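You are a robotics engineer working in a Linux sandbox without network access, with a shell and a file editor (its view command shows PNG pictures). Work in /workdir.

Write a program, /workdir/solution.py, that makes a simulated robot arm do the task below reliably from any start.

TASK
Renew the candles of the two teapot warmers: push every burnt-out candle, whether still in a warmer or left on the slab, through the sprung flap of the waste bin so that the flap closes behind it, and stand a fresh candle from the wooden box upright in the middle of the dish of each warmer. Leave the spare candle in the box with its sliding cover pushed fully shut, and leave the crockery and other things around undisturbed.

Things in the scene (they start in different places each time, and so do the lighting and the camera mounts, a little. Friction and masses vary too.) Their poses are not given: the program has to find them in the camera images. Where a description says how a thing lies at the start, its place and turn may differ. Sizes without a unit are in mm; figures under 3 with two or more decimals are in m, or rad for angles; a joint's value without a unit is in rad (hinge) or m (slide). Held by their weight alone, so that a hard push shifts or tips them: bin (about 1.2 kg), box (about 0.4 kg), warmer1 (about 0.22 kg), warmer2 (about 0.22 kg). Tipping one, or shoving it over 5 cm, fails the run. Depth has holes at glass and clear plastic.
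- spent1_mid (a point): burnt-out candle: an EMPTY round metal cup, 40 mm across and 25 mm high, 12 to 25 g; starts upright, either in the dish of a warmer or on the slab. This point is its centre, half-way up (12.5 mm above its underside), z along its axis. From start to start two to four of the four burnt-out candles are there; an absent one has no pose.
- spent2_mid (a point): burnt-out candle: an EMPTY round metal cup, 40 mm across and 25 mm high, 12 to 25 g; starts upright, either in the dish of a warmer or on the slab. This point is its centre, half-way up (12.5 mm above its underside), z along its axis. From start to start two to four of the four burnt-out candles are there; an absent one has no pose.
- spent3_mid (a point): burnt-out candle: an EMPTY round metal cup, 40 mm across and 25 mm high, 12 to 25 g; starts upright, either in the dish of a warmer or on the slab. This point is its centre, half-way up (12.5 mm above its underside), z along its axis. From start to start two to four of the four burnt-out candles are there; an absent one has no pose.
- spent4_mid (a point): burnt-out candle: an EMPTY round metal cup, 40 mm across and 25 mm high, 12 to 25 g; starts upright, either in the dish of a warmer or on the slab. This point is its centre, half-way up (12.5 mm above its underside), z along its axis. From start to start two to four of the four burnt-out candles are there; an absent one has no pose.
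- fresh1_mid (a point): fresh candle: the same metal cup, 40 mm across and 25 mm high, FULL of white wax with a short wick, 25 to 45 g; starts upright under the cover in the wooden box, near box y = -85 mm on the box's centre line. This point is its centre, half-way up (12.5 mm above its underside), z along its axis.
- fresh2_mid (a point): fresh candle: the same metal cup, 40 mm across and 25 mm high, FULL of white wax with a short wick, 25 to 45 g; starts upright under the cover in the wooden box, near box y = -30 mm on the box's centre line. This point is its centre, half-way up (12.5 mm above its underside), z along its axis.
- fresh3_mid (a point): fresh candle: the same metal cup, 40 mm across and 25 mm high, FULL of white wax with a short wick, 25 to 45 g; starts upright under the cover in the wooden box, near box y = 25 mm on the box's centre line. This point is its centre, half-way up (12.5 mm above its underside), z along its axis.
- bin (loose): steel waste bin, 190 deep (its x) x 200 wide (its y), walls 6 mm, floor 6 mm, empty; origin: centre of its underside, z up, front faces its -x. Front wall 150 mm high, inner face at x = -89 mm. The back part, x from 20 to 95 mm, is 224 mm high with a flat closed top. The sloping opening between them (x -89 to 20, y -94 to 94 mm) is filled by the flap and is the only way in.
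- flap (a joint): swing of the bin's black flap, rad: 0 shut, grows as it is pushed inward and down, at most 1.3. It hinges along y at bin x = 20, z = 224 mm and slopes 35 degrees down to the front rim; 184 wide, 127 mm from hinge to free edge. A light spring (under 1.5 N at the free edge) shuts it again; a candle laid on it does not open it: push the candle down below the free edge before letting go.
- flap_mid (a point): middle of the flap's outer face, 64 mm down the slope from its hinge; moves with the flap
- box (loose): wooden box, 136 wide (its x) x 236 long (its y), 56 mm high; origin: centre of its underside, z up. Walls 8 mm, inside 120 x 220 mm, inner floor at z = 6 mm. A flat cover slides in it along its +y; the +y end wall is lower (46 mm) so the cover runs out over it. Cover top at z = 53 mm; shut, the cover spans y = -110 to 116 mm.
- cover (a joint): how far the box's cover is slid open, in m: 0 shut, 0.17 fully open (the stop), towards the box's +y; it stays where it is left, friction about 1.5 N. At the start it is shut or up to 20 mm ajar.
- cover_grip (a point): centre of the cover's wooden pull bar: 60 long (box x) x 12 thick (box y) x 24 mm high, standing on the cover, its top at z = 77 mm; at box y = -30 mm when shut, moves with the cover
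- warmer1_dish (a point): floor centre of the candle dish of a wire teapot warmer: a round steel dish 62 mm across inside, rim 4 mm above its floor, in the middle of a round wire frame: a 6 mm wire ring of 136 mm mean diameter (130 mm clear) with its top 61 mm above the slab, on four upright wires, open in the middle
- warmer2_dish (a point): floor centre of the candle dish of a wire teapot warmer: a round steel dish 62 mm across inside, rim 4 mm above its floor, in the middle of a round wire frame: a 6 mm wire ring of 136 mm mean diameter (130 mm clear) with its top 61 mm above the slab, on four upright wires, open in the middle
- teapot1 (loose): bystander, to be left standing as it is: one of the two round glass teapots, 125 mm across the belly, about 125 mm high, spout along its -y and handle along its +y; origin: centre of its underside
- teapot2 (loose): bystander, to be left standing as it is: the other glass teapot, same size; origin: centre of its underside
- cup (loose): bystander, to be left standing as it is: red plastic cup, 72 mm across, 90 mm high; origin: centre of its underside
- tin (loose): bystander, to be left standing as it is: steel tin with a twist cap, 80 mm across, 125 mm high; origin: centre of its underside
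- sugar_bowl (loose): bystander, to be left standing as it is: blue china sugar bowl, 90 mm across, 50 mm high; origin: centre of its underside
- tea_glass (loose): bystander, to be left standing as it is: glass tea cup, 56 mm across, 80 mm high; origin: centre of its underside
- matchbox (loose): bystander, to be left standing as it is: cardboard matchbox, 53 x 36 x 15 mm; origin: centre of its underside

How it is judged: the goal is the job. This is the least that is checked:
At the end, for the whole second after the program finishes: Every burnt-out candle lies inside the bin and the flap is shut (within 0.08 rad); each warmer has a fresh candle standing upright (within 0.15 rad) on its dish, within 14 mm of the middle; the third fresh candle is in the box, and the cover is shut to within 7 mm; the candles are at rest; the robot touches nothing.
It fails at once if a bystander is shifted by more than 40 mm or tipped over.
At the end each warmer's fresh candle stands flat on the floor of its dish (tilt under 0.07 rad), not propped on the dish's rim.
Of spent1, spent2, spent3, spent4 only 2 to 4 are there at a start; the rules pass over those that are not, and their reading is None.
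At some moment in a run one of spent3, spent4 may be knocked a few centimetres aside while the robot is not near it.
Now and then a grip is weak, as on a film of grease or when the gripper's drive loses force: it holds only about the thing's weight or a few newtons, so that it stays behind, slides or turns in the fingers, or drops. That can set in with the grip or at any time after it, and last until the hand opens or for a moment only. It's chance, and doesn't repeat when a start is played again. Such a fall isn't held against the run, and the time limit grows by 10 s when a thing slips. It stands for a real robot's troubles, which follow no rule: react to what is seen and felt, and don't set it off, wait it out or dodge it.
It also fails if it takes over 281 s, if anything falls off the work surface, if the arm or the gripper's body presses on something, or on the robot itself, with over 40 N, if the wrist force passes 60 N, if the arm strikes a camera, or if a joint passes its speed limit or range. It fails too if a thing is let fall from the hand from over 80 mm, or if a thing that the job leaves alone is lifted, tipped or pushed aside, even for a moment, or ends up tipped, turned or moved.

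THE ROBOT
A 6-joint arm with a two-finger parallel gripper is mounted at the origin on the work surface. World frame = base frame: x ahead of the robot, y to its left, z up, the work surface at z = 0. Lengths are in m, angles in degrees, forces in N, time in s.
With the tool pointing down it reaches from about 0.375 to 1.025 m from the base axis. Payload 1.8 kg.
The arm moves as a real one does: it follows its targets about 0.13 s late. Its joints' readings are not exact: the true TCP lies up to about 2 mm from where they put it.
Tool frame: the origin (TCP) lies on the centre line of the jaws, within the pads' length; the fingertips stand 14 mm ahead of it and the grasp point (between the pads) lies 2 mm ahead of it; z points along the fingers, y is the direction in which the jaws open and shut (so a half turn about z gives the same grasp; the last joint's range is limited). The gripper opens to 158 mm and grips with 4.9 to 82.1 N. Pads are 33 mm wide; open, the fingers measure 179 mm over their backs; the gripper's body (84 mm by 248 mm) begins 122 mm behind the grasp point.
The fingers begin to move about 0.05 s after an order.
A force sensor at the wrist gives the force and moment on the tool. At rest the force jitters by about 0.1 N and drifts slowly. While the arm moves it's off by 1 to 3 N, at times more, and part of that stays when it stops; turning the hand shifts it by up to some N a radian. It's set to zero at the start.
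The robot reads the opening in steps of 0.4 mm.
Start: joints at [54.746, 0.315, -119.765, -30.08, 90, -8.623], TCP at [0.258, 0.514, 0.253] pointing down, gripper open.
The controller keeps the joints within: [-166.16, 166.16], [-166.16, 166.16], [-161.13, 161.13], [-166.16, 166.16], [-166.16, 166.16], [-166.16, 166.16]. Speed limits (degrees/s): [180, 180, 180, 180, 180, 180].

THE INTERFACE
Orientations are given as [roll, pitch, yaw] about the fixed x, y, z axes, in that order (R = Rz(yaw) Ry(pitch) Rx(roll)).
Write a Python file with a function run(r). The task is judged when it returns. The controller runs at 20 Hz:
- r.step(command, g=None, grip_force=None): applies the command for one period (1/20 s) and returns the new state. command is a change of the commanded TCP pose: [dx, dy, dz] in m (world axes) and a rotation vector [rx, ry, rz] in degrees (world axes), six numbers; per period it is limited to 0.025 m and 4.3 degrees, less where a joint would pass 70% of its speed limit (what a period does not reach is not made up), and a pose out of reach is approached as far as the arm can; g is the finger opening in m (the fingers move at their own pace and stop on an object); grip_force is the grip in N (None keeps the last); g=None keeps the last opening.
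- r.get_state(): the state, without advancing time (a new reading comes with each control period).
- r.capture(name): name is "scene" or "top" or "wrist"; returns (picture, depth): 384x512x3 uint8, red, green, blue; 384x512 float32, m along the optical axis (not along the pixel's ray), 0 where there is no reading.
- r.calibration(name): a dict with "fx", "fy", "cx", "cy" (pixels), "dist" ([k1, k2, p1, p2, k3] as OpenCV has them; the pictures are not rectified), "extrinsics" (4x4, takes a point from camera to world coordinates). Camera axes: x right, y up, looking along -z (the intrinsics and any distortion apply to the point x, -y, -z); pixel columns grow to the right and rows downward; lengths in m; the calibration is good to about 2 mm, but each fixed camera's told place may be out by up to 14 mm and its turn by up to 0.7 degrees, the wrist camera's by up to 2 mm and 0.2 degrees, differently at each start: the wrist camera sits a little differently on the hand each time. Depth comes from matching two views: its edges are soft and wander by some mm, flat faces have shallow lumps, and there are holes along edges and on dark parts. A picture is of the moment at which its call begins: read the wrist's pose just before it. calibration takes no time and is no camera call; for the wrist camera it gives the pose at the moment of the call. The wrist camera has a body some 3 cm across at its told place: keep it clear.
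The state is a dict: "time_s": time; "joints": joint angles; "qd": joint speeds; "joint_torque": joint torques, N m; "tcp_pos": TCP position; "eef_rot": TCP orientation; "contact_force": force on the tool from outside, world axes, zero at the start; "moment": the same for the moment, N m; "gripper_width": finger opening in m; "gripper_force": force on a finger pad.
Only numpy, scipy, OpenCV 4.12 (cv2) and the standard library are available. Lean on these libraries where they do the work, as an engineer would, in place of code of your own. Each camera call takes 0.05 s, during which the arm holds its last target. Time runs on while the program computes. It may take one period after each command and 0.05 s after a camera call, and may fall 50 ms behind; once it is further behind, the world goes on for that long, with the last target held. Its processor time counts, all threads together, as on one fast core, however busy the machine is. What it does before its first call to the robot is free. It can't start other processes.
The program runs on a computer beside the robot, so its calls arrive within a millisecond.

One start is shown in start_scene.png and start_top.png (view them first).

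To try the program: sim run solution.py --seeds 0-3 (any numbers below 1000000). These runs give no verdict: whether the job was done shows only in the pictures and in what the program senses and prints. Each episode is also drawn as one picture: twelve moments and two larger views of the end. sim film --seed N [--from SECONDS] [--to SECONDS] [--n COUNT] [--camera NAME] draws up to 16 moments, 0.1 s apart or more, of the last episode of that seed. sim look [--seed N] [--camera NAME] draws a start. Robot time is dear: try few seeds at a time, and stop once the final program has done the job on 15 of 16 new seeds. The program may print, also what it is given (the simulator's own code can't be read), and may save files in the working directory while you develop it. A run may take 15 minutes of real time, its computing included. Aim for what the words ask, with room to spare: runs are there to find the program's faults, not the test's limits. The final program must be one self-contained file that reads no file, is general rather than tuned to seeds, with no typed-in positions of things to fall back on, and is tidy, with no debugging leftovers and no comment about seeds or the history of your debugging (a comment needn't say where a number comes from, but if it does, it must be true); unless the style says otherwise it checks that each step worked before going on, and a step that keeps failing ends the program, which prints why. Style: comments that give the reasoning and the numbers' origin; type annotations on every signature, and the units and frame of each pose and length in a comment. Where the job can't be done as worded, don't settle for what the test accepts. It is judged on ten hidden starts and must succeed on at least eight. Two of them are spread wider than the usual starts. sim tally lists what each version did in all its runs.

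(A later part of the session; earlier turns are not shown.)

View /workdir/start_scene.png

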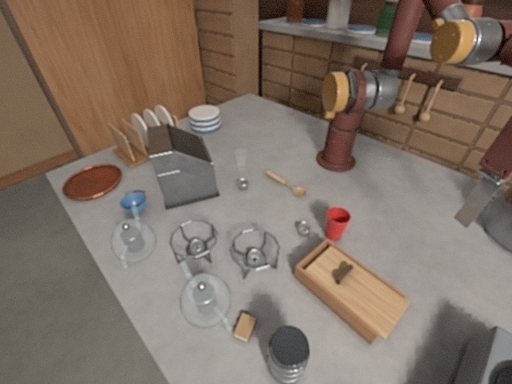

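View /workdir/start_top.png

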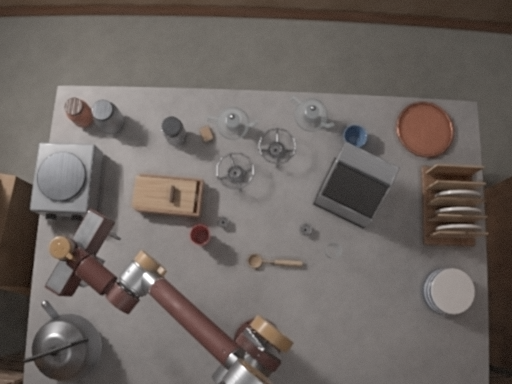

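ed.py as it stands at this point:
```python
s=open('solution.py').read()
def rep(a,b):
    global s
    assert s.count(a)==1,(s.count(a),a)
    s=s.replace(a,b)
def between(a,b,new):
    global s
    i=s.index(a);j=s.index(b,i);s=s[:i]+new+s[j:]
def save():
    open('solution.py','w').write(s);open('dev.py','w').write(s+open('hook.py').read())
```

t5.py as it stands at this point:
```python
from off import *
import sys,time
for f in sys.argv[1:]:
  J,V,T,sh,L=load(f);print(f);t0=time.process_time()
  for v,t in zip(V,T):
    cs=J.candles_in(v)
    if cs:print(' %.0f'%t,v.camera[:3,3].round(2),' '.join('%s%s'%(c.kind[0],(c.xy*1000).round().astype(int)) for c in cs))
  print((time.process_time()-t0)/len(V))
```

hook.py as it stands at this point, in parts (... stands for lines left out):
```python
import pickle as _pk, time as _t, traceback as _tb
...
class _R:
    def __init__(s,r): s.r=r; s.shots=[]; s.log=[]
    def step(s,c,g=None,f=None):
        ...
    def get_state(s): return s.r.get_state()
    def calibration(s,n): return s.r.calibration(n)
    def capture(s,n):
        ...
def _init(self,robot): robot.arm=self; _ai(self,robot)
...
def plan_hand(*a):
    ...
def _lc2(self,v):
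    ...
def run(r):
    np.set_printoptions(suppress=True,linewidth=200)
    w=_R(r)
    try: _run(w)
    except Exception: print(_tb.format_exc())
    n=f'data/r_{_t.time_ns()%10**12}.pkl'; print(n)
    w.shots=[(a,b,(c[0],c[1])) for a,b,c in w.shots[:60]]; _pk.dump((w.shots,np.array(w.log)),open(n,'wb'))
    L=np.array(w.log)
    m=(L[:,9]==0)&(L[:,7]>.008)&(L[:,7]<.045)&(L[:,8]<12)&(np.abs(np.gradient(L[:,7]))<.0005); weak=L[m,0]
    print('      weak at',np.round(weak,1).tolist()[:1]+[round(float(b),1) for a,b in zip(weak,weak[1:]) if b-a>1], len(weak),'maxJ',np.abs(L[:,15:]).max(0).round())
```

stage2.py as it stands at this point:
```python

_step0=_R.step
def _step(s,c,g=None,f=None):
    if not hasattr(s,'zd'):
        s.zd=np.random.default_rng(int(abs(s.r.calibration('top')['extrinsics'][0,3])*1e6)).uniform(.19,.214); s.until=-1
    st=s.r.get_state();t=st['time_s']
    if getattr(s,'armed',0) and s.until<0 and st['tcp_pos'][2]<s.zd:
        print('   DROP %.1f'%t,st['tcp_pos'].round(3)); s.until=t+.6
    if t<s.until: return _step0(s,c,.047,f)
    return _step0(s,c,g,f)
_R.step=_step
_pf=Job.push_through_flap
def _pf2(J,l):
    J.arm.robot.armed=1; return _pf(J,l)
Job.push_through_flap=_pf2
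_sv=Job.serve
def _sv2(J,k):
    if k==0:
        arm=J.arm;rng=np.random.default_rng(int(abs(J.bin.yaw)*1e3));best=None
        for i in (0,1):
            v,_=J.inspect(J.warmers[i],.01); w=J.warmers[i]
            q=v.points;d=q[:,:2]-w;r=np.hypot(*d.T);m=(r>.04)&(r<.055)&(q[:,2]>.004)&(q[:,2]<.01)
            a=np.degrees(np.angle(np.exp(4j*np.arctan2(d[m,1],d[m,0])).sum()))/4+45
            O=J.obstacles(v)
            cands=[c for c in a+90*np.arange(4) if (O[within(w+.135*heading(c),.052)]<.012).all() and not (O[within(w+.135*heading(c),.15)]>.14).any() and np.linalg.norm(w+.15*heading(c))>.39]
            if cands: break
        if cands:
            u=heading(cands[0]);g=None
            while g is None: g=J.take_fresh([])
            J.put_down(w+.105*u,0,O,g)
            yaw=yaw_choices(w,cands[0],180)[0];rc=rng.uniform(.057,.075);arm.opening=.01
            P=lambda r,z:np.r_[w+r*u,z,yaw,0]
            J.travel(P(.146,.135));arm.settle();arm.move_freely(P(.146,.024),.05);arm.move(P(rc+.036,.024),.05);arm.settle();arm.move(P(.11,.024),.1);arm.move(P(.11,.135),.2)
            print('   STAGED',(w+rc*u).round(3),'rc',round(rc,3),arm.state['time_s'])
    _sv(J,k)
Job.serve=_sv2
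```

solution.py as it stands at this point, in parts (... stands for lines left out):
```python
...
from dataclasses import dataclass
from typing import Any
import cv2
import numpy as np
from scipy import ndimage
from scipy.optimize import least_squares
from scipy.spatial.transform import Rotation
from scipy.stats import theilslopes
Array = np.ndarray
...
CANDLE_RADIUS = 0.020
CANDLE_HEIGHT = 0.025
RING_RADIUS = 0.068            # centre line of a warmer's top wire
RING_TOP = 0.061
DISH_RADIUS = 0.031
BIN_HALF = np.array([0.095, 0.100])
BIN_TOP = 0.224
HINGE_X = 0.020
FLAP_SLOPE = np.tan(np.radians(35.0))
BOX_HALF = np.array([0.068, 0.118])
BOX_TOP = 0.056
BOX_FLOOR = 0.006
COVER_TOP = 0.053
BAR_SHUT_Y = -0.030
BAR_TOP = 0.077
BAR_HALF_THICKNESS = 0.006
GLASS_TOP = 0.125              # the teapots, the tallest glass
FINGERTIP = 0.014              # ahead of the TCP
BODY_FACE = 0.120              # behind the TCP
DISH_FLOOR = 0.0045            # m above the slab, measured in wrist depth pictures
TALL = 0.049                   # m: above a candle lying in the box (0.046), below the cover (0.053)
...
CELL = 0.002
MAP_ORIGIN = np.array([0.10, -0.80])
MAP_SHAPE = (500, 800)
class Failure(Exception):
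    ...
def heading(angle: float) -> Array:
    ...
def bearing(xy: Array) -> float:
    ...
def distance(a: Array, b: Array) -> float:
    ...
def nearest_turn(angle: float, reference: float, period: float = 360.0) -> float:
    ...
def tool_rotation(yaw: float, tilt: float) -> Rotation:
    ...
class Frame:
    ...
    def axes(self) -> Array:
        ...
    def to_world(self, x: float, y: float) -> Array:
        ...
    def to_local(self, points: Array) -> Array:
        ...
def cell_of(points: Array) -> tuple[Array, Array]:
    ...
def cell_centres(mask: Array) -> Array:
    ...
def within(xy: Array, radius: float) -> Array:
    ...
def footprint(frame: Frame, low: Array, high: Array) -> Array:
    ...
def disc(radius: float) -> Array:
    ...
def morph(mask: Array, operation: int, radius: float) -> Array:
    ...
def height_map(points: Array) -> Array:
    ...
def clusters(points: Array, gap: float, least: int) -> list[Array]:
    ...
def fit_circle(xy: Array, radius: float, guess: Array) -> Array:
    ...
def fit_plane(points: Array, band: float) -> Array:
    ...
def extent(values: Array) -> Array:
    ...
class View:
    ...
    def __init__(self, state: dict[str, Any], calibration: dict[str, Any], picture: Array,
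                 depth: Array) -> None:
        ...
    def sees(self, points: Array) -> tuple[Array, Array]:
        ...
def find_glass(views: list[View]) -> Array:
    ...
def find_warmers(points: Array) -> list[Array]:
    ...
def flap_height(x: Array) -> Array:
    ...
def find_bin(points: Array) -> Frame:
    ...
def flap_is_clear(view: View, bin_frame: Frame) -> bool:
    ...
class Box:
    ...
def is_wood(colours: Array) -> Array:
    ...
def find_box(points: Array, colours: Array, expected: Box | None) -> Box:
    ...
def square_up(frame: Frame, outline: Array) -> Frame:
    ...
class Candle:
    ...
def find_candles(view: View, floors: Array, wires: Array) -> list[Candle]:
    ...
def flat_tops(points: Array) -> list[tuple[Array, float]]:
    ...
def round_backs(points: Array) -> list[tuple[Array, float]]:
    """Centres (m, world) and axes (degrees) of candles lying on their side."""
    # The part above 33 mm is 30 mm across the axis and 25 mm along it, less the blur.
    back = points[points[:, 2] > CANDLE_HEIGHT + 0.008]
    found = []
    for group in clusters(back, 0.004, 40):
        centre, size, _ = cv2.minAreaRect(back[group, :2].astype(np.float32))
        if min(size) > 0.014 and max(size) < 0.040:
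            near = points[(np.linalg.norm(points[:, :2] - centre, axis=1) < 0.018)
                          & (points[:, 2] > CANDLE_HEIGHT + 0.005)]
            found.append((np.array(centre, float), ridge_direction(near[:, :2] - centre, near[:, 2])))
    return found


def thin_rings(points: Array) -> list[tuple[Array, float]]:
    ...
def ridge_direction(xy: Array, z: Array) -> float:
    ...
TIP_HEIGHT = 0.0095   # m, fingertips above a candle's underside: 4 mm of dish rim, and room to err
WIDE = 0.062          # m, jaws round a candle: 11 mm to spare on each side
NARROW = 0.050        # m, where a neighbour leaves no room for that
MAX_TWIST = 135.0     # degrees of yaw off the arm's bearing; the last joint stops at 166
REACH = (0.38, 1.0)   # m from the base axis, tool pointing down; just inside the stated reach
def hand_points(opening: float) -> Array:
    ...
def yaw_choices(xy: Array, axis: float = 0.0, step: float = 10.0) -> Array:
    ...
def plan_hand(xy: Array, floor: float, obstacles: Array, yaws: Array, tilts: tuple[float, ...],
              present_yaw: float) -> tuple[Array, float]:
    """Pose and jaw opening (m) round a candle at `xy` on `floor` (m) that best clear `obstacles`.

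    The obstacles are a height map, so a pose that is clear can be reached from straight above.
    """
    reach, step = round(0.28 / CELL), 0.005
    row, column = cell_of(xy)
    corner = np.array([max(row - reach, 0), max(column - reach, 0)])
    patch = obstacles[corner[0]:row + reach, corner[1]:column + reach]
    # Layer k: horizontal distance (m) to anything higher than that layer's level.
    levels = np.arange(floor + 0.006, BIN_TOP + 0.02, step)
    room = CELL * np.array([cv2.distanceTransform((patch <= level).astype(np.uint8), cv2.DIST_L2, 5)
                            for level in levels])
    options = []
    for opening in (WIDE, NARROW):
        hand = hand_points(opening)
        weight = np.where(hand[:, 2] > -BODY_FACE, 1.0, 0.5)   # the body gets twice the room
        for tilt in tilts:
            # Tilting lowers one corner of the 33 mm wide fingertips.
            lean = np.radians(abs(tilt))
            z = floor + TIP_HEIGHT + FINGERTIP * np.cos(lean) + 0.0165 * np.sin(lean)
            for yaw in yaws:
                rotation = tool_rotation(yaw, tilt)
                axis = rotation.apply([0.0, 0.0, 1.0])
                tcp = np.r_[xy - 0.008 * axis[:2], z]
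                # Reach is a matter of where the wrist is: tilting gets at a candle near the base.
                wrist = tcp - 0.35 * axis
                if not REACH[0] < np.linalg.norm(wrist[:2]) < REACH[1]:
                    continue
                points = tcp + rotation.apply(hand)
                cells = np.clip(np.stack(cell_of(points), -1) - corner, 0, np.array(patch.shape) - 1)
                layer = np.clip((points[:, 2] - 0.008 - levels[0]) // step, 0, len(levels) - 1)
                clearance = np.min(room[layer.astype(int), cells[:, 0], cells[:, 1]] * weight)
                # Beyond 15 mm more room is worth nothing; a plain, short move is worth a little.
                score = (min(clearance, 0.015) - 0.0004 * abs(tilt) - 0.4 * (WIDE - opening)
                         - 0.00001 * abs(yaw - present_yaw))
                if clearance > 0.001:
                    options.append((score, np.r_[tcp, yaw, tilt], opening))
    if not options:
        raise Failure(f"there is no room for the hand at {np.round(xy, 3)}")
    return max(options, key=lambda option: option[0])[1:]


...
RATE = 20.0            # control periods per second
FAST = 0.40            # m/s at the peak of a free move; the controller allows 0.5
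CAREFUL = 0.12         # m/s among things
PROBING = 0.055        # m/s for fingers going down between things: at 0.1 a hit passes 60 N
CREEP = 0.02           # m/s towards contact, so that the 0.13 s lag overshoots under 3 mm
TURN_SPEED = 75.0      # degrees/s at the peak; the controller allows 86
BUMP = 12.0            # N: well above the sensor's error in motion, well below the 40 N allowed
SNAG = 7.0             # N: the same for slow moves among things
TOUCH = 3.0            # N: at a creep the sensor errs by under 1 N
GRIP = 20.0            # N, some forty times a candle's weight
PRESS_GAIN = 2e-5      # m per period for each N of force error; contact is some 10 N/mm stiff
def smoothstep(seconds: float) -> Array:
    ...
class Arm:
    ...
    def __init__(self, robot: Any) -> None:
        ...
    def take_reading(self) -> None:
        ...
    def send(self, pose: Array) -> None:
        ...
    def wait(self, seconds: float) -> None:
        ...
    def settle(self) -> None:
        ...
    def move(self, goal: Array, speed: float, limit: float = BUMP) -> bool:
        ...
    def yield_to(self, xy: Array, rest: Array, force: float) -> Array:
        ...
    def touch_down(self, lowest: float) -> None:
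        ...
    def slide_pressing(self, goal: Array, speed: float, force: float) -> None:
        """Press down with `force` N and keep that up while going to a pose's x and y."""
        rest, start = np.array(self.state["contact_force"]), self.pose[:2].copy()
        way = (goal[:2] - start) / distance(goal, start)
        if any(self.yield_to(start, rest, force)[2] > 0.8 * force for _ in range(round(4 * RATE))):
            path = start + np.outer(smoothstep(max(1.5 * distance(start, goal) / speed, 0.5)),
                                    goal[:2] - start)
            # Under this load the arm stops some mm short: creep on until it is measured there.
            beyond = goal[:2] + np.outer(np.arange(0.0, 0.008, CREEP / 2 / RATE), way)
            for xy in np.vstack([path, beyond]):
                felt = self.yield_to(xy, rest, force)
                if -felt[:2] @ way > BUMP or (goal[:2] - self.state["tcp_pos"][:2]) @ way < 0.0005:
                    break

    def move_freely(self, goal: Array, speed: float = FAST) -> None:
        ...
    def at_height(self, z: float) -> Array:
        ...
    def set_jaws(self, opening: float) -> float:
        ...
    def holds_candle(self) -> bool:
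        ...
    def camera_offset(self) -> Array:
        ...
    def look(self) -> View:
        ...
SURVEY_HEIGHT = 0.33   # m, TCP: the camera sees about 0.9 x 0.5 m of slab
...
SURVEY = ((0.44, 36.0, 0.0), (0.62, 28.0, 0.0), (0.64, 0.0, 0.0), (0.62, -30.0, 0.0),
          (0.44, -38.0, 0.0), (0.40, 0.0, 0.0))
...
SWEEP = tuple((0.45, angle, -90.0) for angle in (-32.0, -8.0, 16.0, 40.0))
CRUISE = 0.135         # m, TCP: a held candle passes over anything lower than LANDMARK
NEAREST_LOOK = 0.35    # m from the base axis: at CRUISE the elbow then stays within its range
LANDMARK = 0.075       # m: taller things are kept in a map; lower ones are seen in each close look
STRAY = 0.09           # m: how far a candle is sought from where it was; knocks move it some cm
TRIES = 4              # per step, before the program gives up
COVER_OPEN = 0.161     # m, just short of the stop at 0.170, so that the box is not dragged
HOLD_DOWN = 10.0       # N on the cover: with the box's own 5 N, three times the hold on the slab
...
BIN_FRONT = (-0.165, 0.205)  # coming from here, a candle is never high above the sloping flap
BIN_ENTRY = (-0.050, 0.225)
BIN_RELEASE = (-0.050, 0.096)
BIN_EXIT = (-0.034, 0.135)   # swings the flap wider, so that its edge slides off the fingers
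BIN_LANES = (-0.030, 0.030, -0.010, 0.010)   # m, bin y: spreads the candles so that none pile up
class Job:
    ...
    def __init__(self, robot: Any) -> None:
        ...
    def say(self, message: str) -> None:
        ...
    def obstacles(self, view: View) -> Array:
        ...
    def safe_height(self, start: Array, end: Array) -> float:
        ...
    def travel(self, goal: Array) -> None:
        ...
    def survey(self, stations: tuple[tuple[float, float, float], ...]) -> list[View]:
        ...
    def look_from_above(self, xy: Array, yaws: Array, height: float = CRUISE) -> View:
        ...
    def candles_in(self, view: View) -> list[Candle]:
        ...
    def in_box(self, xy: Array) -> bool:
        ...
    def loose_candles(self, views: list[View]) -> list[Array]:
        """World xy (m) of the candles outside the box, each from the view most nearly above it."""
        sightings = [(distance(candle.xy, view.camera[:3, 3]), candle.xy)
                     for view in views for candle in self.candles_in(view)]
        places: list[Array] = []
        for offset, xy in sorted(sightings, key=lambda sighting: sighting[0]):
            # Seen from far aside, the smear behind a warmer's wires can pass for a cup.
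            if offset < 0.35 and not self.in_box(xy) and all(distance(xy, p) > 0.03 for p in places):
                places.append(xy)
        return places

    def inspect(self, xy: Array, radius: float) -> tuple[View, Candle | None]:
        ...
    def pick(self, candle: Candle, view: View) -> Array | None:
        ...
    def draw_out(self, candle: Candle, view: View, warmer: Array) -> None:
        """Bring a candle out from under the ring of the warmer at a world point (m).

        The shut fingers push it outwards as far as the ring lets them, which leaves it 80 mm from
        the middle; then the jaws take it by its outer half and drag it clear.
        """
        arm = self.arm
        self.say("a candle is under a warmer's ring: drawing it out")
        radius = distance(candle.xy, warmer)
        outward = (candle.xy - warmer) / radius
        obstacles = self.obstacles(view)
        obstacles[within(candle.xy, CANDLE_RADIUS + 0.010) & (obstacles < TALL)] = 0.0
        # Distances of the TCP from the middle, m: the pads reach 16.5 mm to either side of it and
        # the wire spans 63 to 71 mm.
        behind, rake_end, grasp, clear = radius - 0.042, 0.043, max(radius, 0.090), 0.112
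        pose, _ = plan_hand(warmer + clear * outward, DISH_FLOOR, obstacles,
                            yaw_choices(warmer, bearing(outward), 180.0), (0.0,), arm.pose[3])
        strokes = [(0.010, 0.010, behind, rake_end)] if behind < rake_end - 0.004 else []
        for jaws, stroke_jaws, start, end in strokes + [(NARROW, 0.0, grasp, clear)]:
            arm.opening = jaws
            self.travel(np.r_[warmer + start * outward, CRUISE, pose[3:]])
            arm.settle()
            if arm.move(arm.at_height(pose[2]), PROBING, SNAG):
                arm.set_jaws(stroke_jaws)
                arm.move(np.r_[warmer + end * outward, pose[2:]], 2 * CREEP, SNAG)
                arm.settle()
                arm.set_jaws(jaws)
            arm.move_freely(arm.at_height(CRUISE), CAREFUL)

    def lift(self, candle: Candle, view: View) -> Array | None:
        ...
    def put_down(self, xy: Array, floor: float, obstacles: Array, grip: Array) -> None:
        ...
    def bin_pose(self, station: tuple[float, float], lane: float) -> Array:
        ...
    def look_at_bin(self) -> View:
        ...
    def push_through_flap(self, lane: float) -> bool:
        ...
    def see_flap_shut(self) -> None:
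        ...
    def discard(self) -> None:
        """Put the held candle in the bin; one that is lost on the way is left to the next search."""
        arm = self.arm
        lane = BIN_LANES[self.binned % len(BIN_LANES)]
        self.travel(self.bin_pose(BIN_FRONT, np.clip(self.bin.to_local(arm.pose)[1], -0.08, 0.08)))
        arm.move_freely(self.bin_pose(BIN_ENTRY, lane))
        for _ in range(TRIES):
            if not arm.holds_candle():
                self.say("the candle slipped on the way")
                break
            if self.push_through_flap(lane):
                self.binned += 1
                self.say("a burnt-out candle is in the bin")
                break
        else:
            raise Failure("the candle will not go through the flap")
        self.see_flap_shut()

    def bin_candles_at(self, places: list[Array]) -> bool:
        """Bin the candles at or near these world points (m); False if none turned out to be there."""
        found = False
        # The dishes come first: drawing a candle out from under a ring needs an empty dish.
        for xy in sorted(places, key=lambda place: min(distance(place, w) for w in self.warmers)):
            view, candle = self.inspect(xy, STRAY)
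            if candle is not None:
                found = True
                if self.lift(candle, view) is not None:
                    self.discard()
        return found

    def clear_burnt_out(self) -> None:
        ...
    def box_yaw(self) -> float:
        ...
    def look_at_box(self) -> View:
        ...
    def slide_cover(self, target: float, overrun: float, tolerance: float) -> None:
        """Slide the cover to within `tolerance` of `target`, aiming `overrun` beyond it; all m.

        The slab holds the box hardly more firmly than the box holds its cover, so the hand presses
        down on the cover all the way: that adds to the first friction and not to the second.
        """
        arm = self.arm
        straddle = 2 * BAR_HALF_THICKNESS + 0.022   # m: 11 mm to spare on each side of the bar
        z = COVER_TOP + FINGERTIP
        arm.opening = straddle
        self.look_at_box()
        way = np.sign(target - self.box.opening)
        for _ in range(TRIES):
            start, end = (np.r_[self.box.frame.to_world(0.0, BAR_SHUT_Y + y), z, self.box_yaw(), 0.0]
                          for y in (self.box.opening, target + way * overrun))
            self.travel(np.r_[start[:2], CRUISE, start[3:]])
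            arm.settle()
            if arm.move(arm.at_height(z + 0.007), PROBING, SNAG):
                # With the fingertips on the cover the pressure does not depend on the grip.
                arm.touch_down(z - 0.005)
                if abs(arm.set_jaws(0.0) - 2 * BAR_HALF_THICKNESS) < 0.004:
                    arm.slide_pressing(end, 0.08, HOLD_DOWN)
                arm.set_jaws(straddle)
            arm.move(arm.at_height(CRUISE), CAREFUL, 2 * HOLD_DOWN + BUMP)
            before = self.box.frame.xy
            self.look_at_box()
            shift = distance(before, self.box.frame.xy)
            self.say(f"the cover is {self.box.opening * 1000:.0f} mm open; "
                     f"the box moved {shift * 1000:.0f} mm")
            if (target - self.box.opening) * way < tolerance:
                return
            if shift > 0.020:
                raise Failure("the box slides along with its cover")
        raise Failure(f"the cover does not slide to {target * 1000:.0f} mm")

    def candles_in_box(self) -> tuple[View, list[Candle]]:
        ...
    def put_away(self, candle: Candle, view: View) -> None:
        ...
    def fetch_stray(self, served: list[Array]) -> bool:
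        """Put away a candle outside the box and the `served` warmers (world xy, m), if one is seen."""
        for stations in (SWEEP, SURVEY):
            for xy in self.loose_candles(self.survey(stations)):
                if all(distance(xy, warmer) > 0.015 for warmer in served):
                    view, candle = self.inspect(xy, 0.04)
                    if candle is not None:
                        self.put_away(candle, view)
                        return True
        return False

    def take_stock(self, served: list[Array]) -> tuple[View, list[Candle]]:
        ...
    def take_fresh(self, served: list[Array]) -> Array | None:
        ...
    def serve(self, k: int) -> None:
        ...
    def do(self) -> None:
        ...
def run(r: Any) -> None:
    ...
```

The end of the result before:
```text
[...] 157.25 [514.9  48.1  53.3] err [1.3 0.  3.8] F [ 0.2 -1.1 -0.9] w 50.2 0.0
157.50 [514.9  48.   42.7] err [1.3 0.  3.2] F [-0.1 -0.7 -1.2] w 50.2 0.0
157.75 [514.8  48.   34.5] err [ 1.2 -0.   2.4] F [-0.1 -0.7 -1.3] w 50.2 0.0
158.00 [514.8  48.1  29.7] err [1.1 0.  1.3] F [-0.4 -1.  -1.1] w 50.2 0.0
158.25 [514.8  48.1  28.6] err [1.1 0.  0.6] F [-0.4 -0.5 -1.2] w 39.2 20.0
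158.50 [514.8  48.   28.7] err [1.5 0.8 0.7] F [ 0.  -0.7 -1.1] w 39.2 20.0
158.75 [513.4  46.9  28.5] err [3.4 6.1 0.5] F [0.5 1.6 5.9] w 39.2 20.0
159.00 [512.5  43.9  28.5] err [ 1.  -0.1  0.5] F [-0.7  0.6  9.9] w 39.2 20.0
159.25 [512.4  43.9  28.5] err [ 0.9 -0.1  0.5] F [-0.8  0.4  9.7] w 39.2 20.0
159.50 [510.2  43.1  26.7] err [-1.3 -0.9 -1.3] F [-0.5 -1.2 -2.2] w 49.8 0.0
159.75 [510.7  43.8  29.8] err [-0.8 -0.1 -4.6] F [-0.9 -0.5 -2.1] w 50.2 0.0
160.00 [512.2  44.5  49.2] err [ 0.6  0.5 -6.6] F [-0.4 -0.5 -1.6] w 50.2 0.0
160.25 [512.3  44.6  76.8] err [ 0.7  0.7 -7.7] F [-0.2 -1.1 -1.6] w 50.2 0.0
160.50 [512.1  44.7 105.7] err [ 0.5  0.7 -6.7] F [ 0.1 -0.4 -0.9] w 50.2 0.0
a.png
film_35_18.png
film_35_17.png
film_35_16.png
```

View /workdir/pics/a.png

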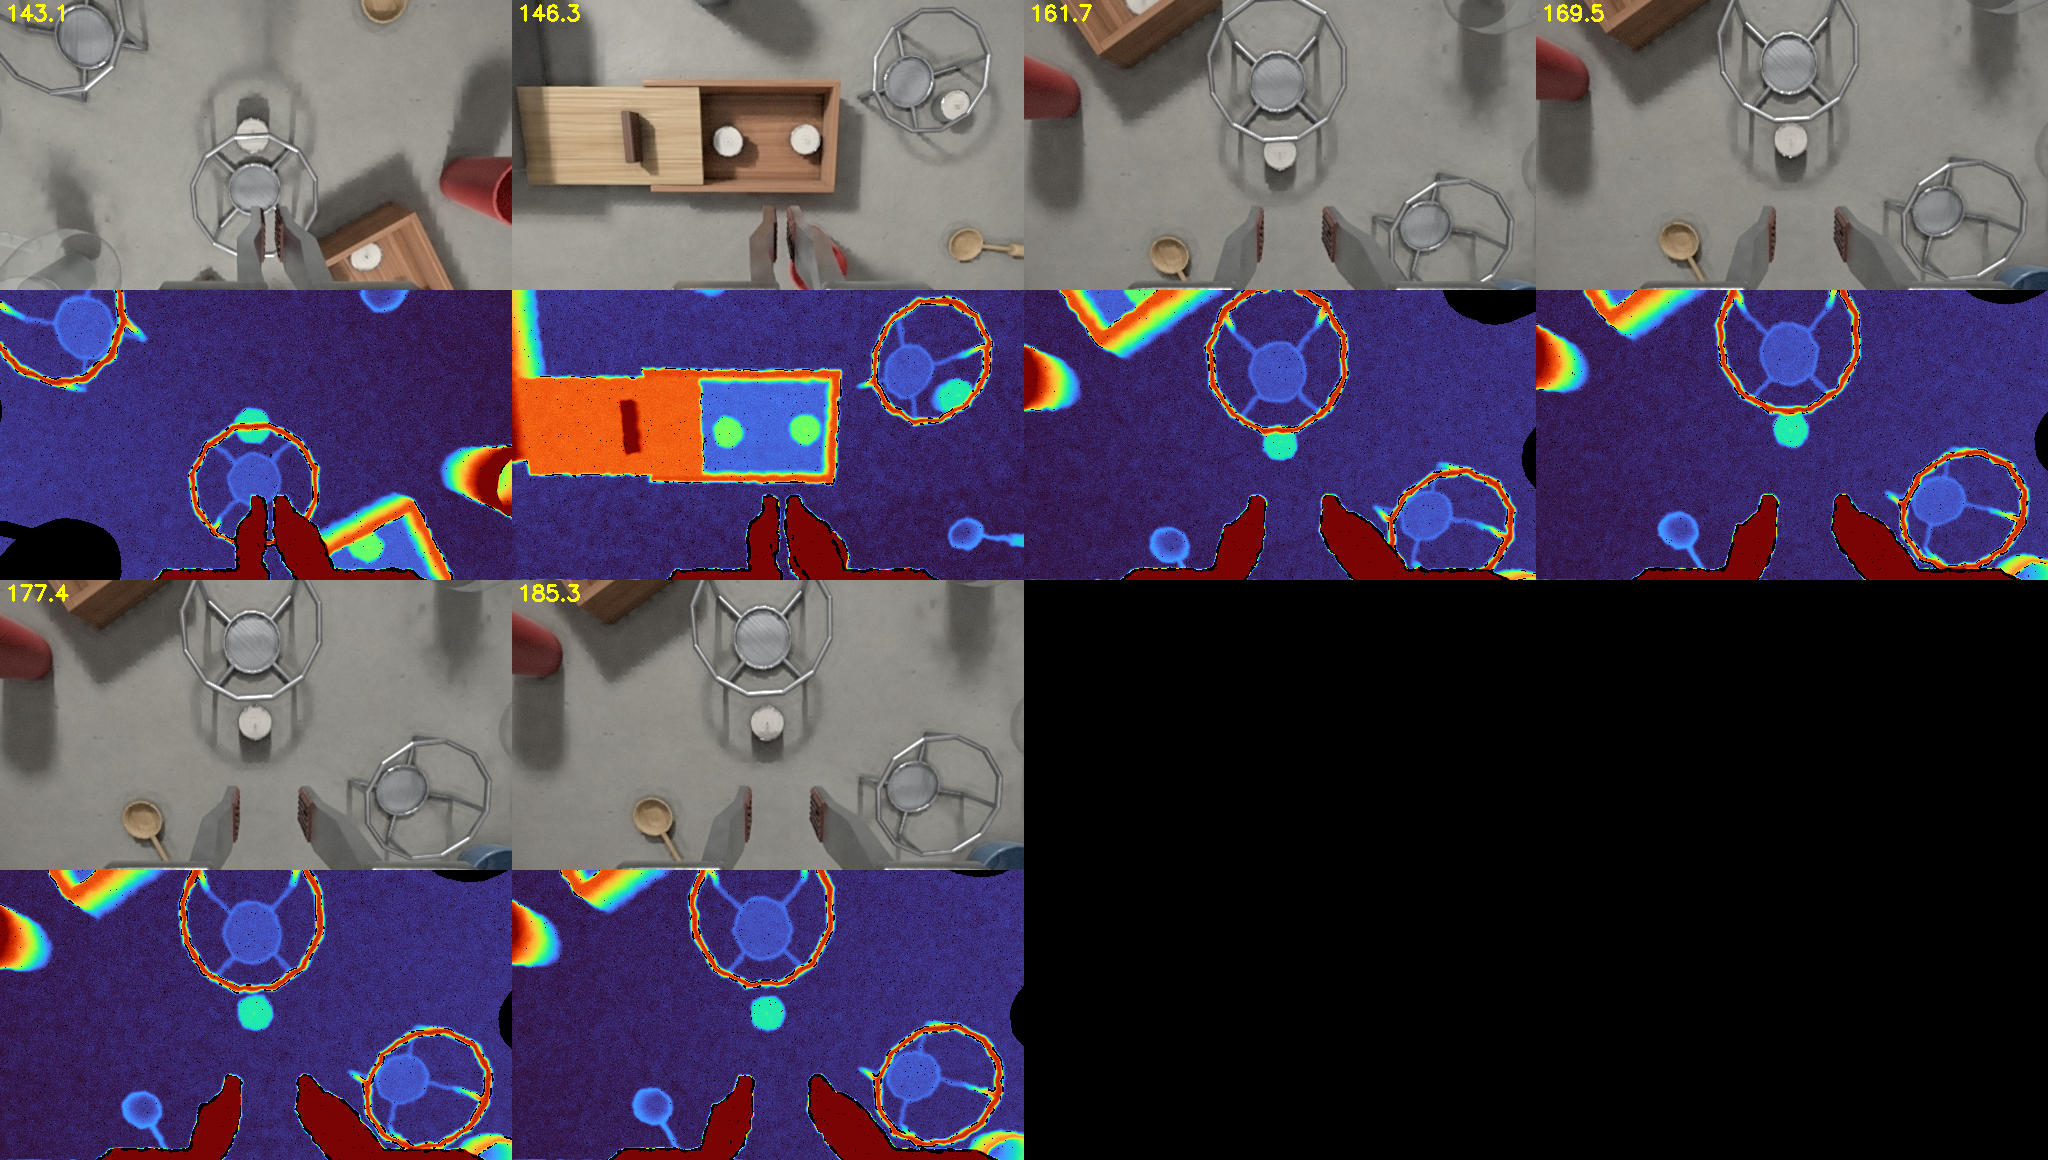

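```bash
cd /workdir; python3 - <<'E'
from ed import *
between("        strokes = [(0.010","    def lift(",'''        # Each stroke: jaws before and during it, from, to, and how far it rises to avoid scraping.
        strokes = [(0.010, 0.010, behind, rake_end, 0.0)] if behind < rake_end - 0.004 else []
        for jaws, stroke_jaws, start, end, hop in strokes + [(NARROW, 0.0, grasp, clear, 0.008)]:
            arm.opening = jaws
            self.travel(np.r_[warmer + start * outward, CRUISE, pose[3:]])
            arm.settle()
            if arm.move(arm.at_height(pose[2]), PROBING, SNAG):
                arm.set_jaws(stroke_jaws)
                arm.move(arm.at_height(pose[2] + hop), PROBING, SNAG)
                arm.move(np.r_[warmer + end * outward, arm.pose[2:]], 2 * CREEP, SNAG)
                arm.touch_down(pose[2])
                arm.set_jaws(jaws)
            arm.move_freely(arm.at_height(CRUISE), CAREFUL)

''')
rep("then the jaws take it by its outer half and drag it clear.","then the jaws take it by its outer half and carry it clear.")
rep('''            found.append((np.array(centre, float), ridge_direction(near[:, :2] - centre, near[:, 2])))''','''            axis = ridge_direction(near[:, :2] - centre, near[:, 2])
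            found.append((np.array(centre, float), axis))''')
rep("                cells = np.clip(np.stack(cell_of(points), -1) - corner, 0, np.array(patch.shape) - 1)","                cells = np.clip(np.stack(cell_of(points), -1) - corner, 0, last)")
rep("    # Layer k: horizontal","    last = np.array(patch.shape) - 1\n    # Layer k: horizontal")
rep("            if offset < 0.35 and not self.in_box(xy) and all(distance(xy, p) > 0.03 for p in places):","            if (offset < 0.35 and not self.in_box(xy)\n                    and all(distance(xy, place) > 0.03 for place in places)):")
rep("one that is lost on the way is left to the next search","one lost on the way is left to the next search")
rep("False if none turned out to be there","False if there were none")
rep('''            start, end = (np.r_[self.box.frame.to_world(0.0, BAR_SHUT_Y + y), z, self.box_yaw(), 0.0]
                          for y in (self.box.opening, target + way * overrun))
            self.travel(np.r_[start[:2], CRUISE, start[3:]])''','''            start, end = (self.box.frame.to_world(0.0, BAR_SHUT_Y + y)   # m, world xy of the bar
                          for y in (self.box.opening, target + way * overrun))
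            self.travel(np.r_[start, CRUISE, self.box_yaw(), 0.0])''')
rep("while going to a pose's x and y.","while going to a world xy (m) at `speed` m/s.")
rep("Press down with `force` N and keep that up while","Press down with `force` N while")
rep("(world xy, m), if one is seen.","(world xy, m), if any.")
save()
s=open('hook.py').read().replace("w.shots[:60]","w.shots[:42]");open('hook.py','w').write(s);save()
s=open('stage2.py').read().replace("J.arm.robot.armed=1","J.arm.robot.armed=0");open('stage2.py','w').write(s)
E
awk 'length>100{print NR": "$0}' solution.py; sim film --seed 17 --from 26.3 --to 28.4 --n 8 --camera wrist; cp $(ls -t pics/part_*_17.png | head -1) pics/a.png
cat dev.py stage2.py > devs.py; sim run devs.py --seeds 16 | grep -v drawn
```

View /workdir/pics/a.png

```text
picture: /workdir/pics/part_5_17.png
seed 16: ran (216.63 s, 2.08 s of it while the program computed)
  peaks (forces smoothed over 0.04 s; joint_speed as a share of its limit): {'wrist_N': 15.32, 'joint_speed': 0.61}
  printed:
          loose [[0.421, -0.015], [0.466, 0.105]] W [[0.604, -0.203], [0.613, -0.026]] bin [ 0.502 -0.389] -40 box [0.549 0.292] 5
          plan [  0.424  -0.014   0.024 -40.      0.   ] 0.062 clear 39
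      27.8 s  a burnt-out candle is in the bin
          plan [  0.465   0.104   0.024 -40.      0.   ] 0.062 clear 23
      44.6 s  a burnt-out candle is in the bin
          loose [] W [[0.604, -0.203], [0.613, -0.026]] bin [ 0.502 -0.389] -40 box [0.549 0.292] 5
      66.0 s  the cover is 158 mm open; the box moved 6 mm
          plan [  0.559   0.271   0.03  -80.      0.   ] 0.05 clear 12
          plan [  0.52    0.027   0.024 -30.      0.   ] 0.062 clear 10
       STAGED [0.561 0.003] rc 0.058 94.2167
          loose [] W [[0.602, -0.202], [0.61, -0.026]] bin [ 0.502 -0.389] -40 box [0.553 0.296] 4
          loose [[0.567, 0.002]] W [[0.602, -0.202], [0.61, -0.026]] bin [ 0.502 -0.389] -40 box [0.553 0.296] 4
     117.6 s  a fresh candle has fallen: it goes back into the box
     119.6 s  a candle is under a warmer's ring: drawing it out
          plan [  0.515   0.03    0.028 -30.628   0.   ] 0.062 clear 28
          plan [  0.524   0.024   0.024 -30.      0.   ] 0.062 clear 21
     145.2 s  the candle slipped on being lifted
          plan [  0.523   0.022   0.024 -30.      0.   ] 0.062 clear 20
          plan [  0.555   0.266   0.03  -80.      0.   ] 0.062 clear 12
          plan [ 0.549  0.318  0.03  90.     0.   ] 0.062 clear 9
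          plan [ 0.602 -0.202  0.028 50.     0.   ] 0.062 clear 14
     179.8 s  a fresh candle stands 1.5 mm from the middle of warmer 1
          plan [  0.561   0.214   0.03  -80.      0.   ] 0.062 clear 11
          plan [   0.612   -0.026    0.028 -110.       0.   ] 0.062 clear 14
     199.4 s  a fresh candle stands 1.6 mm from the middle of warmer 2
     215.3 s  the cover is 0 mm open; the box moved 5 mm
     215.3 s  done
    data/r_820381593231.pkl
          weak at [143.6] 7 maxJ [ 55.  33. 155.  80.  90. 140.]
1 run
```

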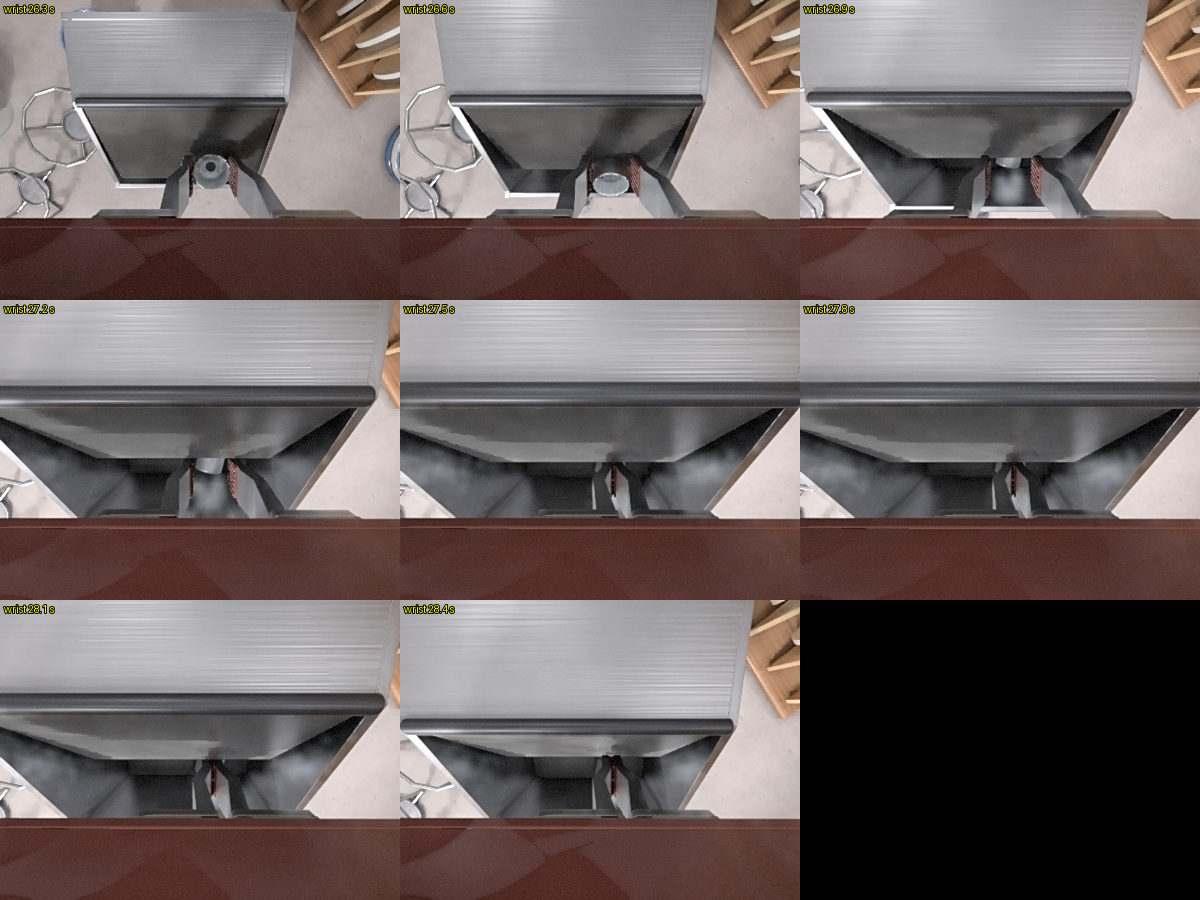

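```bash
cd /workdir; sim run solution.py --seeds 100-107
```

```text
seed 100: ran (164.23 s, 1.68 s of it while the program computed)
  peaks (forces smoothed over 0.04 s; joint_speed as a share of its limit): {'wrist_N': 16.82, 'joint_speed': 0.51}
  printed:
      29.1 s  a burnt-out candle is in the bin
      46.2 s  a burnt-out candle is in the bin
      63.4 s  a burnt-out candle is in the bin
      94.3 s  the cover is 158 mm open; the box moved 5 mm
     107.0 s  the candle slipped on being lifted
     127.9 s  a fresh candle stands 1.0 mm from the middle of warmer 1
     147.7 s  a fresh candle stands 1.7 mm from the middle of warmer 2
     162.9 s  the cover is 0 mm open; the box moved 7 mm
    stopped: a burnt-out candle is unaccounted for: in the bin, or out of sight
seed 101: ran (136.94 s, 1.39 s of it while the program computed)
  peaks (forces smoothed over 0.04 s; joint_speed as a share of its limit): {'wrist_N': 11.8, 'joint_speed': 0.54}
  printed:
      28.7 s  a burnt-out candle is in the bin
      44.5 s  a burnt-out candle is in the bin
      66.2 s  the cover is 159 mm open; the box moved 4 mm
      78.8 s  the candle slipped on being lifted
      99.4 s  a fresh candle stands 1.5 mm from the middle of warmer 1
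     120.0 s  a fresh candle stands 2.5 mm from the middle of warmer 2
     135.6 s  the cover is 2 mm open; the box moved 6 mm
     135.6 s  done
seed 102: ran (154.81 s, 1.61 s of it while the program computed)
  peaks (forces smoothed over 0.04 s; joint_speed as a share of its limit): {'wrist_N': 11.88, 'joint_speed': 0.46}
  printed:
      27.5 s  a burnt-out candle is in the bin
      45.9 s  a burnt-out candle is in the bin
      62.0 s  a burnt-out candle is in the bin
      96.2 s  the cover is 159 mm open; the box moved 6 mm
     115.8 s  a fresh candle stands 1.4 mm from the middle of warmer 1
     137.6 s  a fresh candle stands 2.5 mm from the middle of warmer 2
     153.5 s  the cover is 1 mm open; the box moved 5 mm
    stopped: a burnt-out candle is unaccounted for: in the bin, or out of sight
seed 103: ran (165.32 s, 1.57 s of it while the program computed)
  peaks (forces smoothed over 0.04 s; joint_speed as a share of its limit): {'wrist_N': 16.5, 'joint_speed': 0.66}
  printed:
      29.0 s  a burnt-out candle is in the bin
      46.7 s  a burnt-out candle is in the bin
      63.8 s  a burnt-out candle is in the bin
      85.3 s  a burnt-out candle is in the bin
     107.0 s  the cover is 158 mm open; the box moved 5 mm
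     126.5 s  a fresh candle stands 0.1 mm from the middle of warmer 1
     148.1 s  a fresh candle stands 4.6 mm from the middle of warmer 2
     164.0 s  the cover is 2 mm open; the box moved 6 mm
     164.0 s  done
seed 104: ran (141.9 s, 1.5 s of it while the program computed)
  peaks (forces smoothed over 0.04 s; joint_speed as a share of its limit): {'wrist_N': 16.18, 'joint_speed': 0.56}
  printed:
      28.3 s  a burnt-out candle is in the bin
      44.5 s  a burnt-out candle is in the bin
      63.3 s  a burnt-out candle is in the bin
      84.4 s  the cover is 158 mm open; the box moved 6 mm
     104.8 s  a fresh candle stands 1.2 mm from the middle of warmer 1
     124.8 s  a fresh candle stands 1.8 mm from the middle of warmer 2
     140.6 s  the cover is 1 mm open; the box moved 5 mm
     140.6 s  done
seed 105: ran (126.73 s, 1.23 s of it while the program computed)
  peaks (forces smoothed over 0.04 s; joint_speed as a share of its limit): {'wrist_N': 10.79, 'joint_speed': 0.53}
  printed:
      28.8 s  a burnt-out candle is in the bin
      44.5 s  a burnt-out candle is in the bin
      65.8 s  the cover is 161 mm open; the box moved 5 mm
      87.6 s  a fresh candle stands 0.8 mm from the middle of warmer 1
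     108.8 s  a fresh candle stands 2.9 mm from the middle of warmer 2
     125.4 s  the cover is -1 mm open; the box moved 6 mm
     125.4 s  done
seed 106: ran (120.97 s, 1.32 s of it while the program computed)
  peaks (forces smoothed over 0.04 s; joint_speed as a share of its limit): {'wrist_N': 15.35, 'joint_speed': 0.49}
  printed:
      28.3 s  a burnt-out candle is in the bin
      43.9 s  a burnt-out candle is in the bin
      64.6 s  the cover is 160 mm open; the box moved 5 mm
      83.5 s  a fresh candle stands 0.9 mm from the middle of warmer 1
     104.0 s  a fresh candle stands 0.9 mm from the middle of warmer 2
     119.6 s  the cover is 2 mm open; the box moved 5 mm
     119.6 s  done
seed 107: ran (142.17 s, 1.43 s of it while the program computed)
  peaks (forces smoothed over 0.04 s; joint_speed as a share of its limit): {'wrist_N': 15.77, 'joint_speed': 0.5}
  printed:
      28.6 s  a burnt-out candle is in the bin
      45.0 s  a burnt-out candle is in the bin
      62.0 s  a burnt-out candle is in the bin
      83.8 s  the cover is 158 mm open; the box moved 5 mm
     106.3 s  a fresh candle stands 0.3 mm from the middle of warmer 1
     125.7 s  a fresh candle stands 0.7 mm from the middle of warmer 2
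     140.8 s  the cover is 0 mm open; the box moved 6 mm
     140.8 s  done
seed 100 drawn, picture: /workdir/pics/film_44_100.png
seed 101 drawn, picture: /workdir/pics/film_44_101.png
seed 102 drawn, picture: /workdir/pics/film_44_102.png
seed 103 drawn, picture: /workdir/pics/film_44_103.png
seed 104 drawn, picture: /workdir/pics/film_44_104.png
seed 105 drawn, picture: /workdir/pics/film_44_105.png
seed 106 drawn, picture: /workdir/pics/film_44_106.png
seed 107 drawn, picture: /workdir/pics/film_44_107.png
8 run
```

View /workdir/pics/film_44_100.png

View /workdir/pics/film_44_102.png

```bash
cd /workdir; cat dev.py > devi.py; cat >> devi.py <<'E'
Job.do=lambda J:None
E
sim run devi.py --seeds 100,102 | grep -v drawn; python3 t5.py $(ls -t data/r_* | head -2) data/r_664099112572.pkl | grep -v '^ [0-9][0-9][0-9] \|^ [2-9][0-9] '
```

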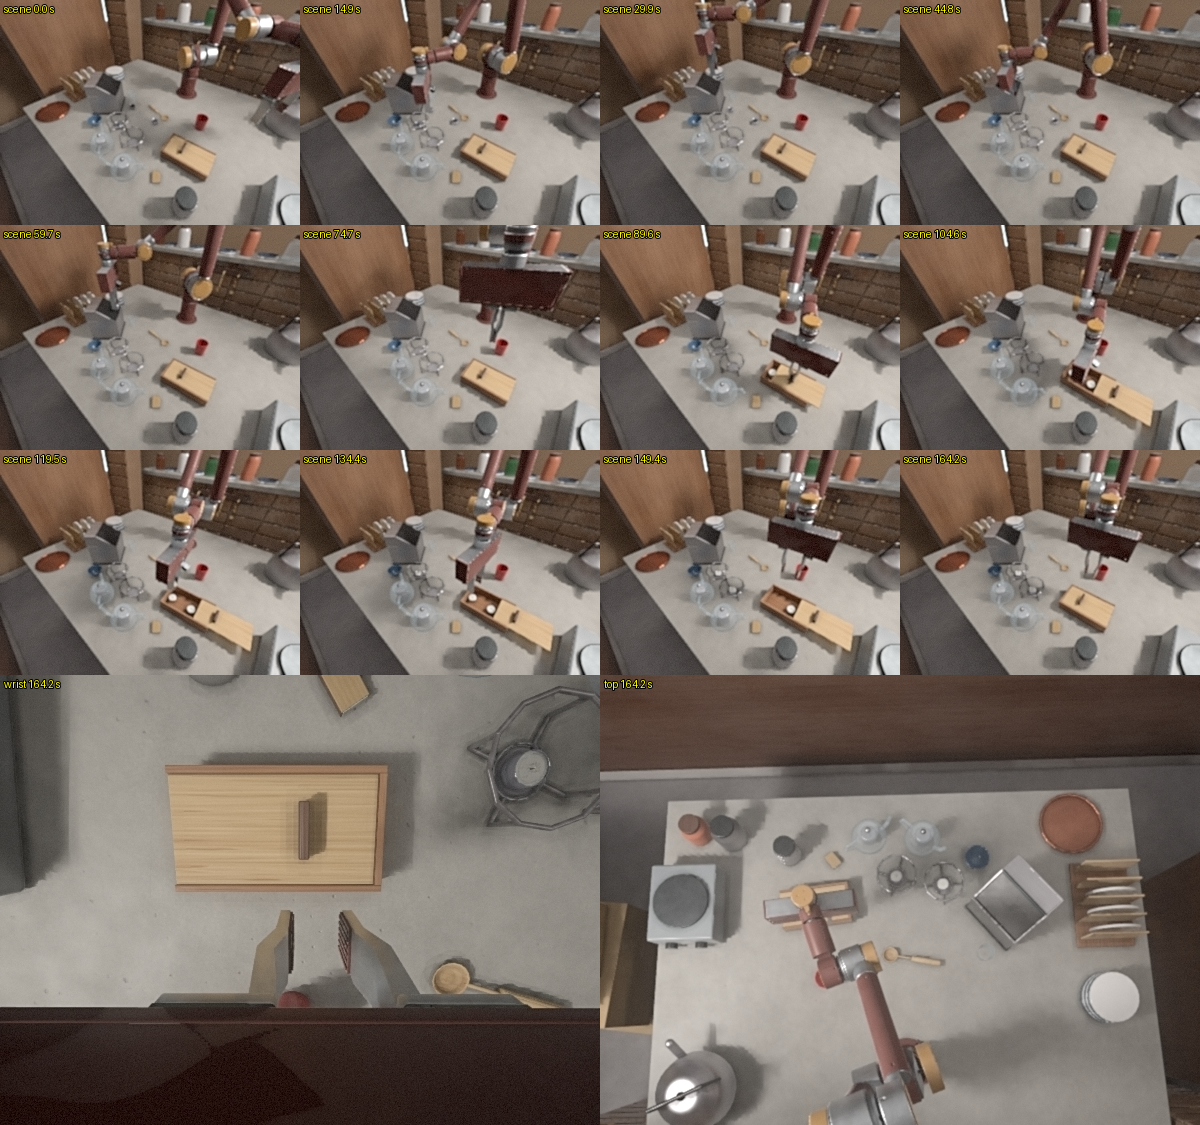

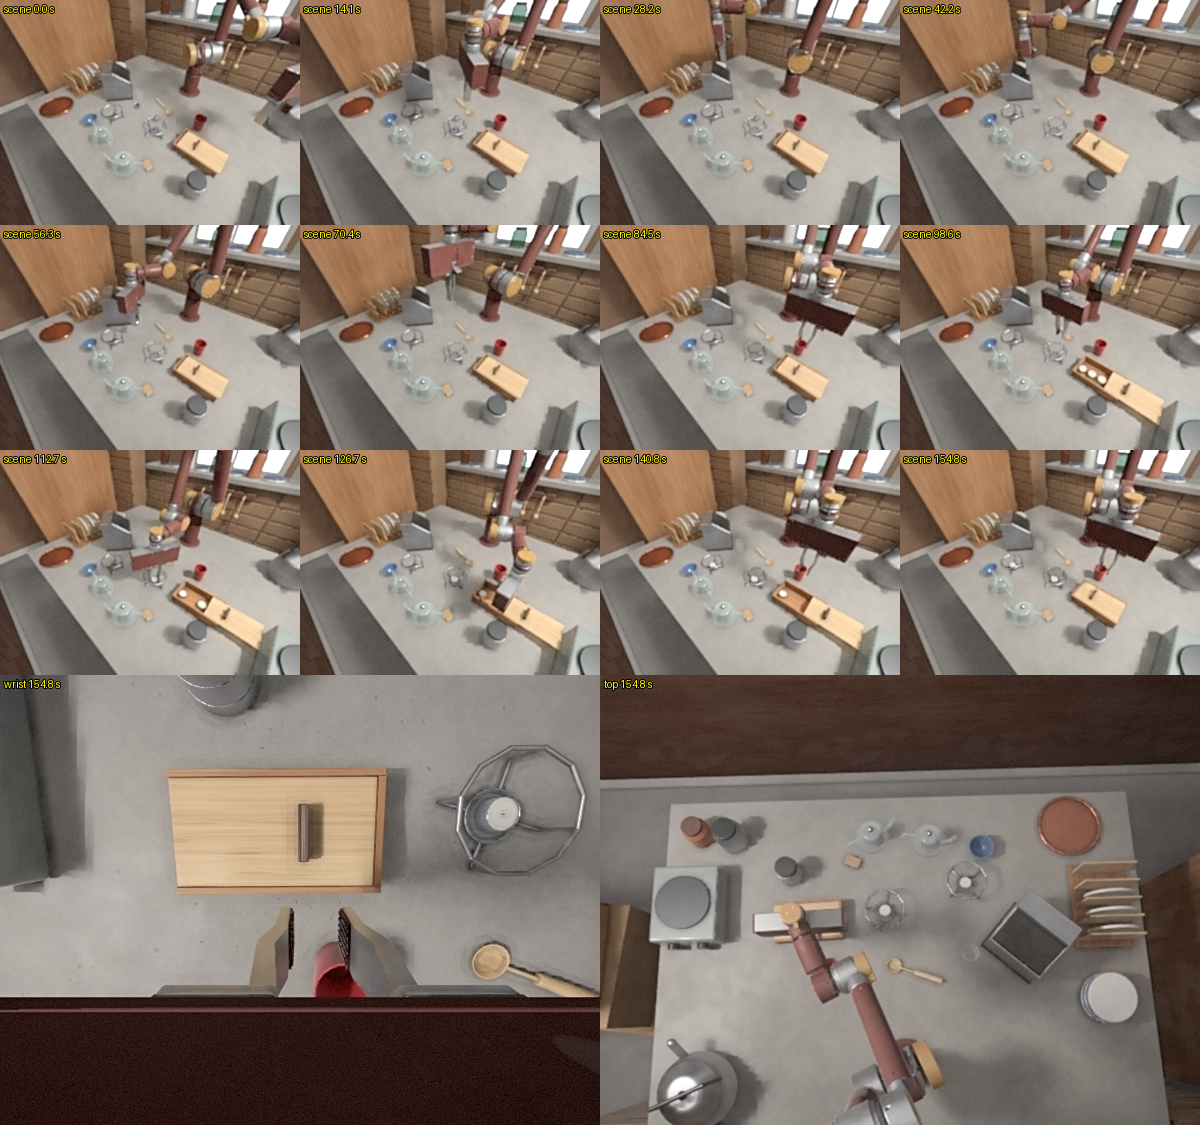

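```text
seed 100: ran (13.73 s, 0.63 s of it while the program computed)
  peaks (forces smoothed over 0.04 s; joint_speed as a share of its limit): {'wrist_N': 3.78, 'joint_speed': 0.29}
  printed:
          loose [[0.436, 0.014], [0.425, -0.207], [0.46, -0.192], [0.61, -0.142]] W [[0.607, -0.149], [0.64, 0.013]] bin [ 0.506 -0.361] -51 box [0.529 0.292] 5
    data/r_23696888053.pkl
          weak at [] 0 maxJ [ 55.  31. 131.  30.  90.  13.]
seed 102: ran (13.5 s, 0.65 s of it while the program computed)
  peaks (forces smoothed over 0.04 s; joint_speed as a share of its limit): {'wrist_N': 3.79, 'joint_speed': 0.29}
  printed:
          loose [[0.444, -0.007], [0.528, 0.053], [0.433, -0.184], [0.468, -0.155]] W [[0.523, 0.059], [0.615, -0.232]] bin [ 0.396 -0.414] -42 box [0.487 0.321] 1
    data/r_23560455900.pkl
          weak at [] 0 maxJ [ 59.  31. 133.  30.  90.  19.]
2 run
data/r_23696888053.pkl
 2 [0.41 0.31 0.55] e[434  14] e[ 607 -143]
 3 [0.6  0.34 0.54] e[ 608 -141]
 5 [0.71 0.01 0.55] e[ 610 -142]
 7 [ 0.61 -0.33  0.54] e[ 614 -141]
 8 [ 0.41 -0.31  0.54] e[ 425 -207] e[441  13] e[ 613 -145]
 10 [0.47 0.01 0.54] e[436  14] e[ 455 -195] e[ 610 -146]
 12 [ 0.49 -0.35  0.49] e[ 460 -192] e[ 613 -143]
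0.037728172000000004
data/r_23560455900.pkl
 2 [0.41 0.31 0.55] e[442  -6] e[524  52]
 3 [0.6  0.34 0.54] e[525  56]
 5 [0.71 0.01 0.55] e[525  56]
 6 [ 0.6  -0.33  0.54] e[ 434 -183] e[530  54]
 8 [ 0.41 -0.31  0.54] e[ 433 -184] e[447  -8] e[530  52]
 10 [0.47 0.01 0.54] e[ 432 -185] e[444  -7] e[528  53]
 12 [ 0.38 -0.4   0.49] e[447  -8] e[ 468 -155] e[530  52]
0.037804458000000034
data/r_664099112572.pkl
 2 [0.41 0.31 0.55] e[ 398 -157] e[425 116] e[556 126] e[ 630 -121]
 3 [0.6  0.34 0.54] e[555 127] e[ 632 -118]
 5 [0.71 0.01 0.55] e[557 130] e[ 631 -119]
 6 [ 0.61 -0.33  0.54] e[ 405 -158] e[562 129] e[ 635 -118]
 8 [ 0.41 -0.3   0.54] e[ 406 -158] e[432 116] e[562 125] e[ 637 -121]
 10 [0.47 0.01 0.54] e[400  80] e[ 401 -160] e[558 127] e[ 634 -121]
 12 [ 0.45 -0.41  0.49] e[ 406 -160] e[ 637 -121]
 16 [0.56 0.13 0.35] e[399  81] e[556 129]
0.03251839446153845
```

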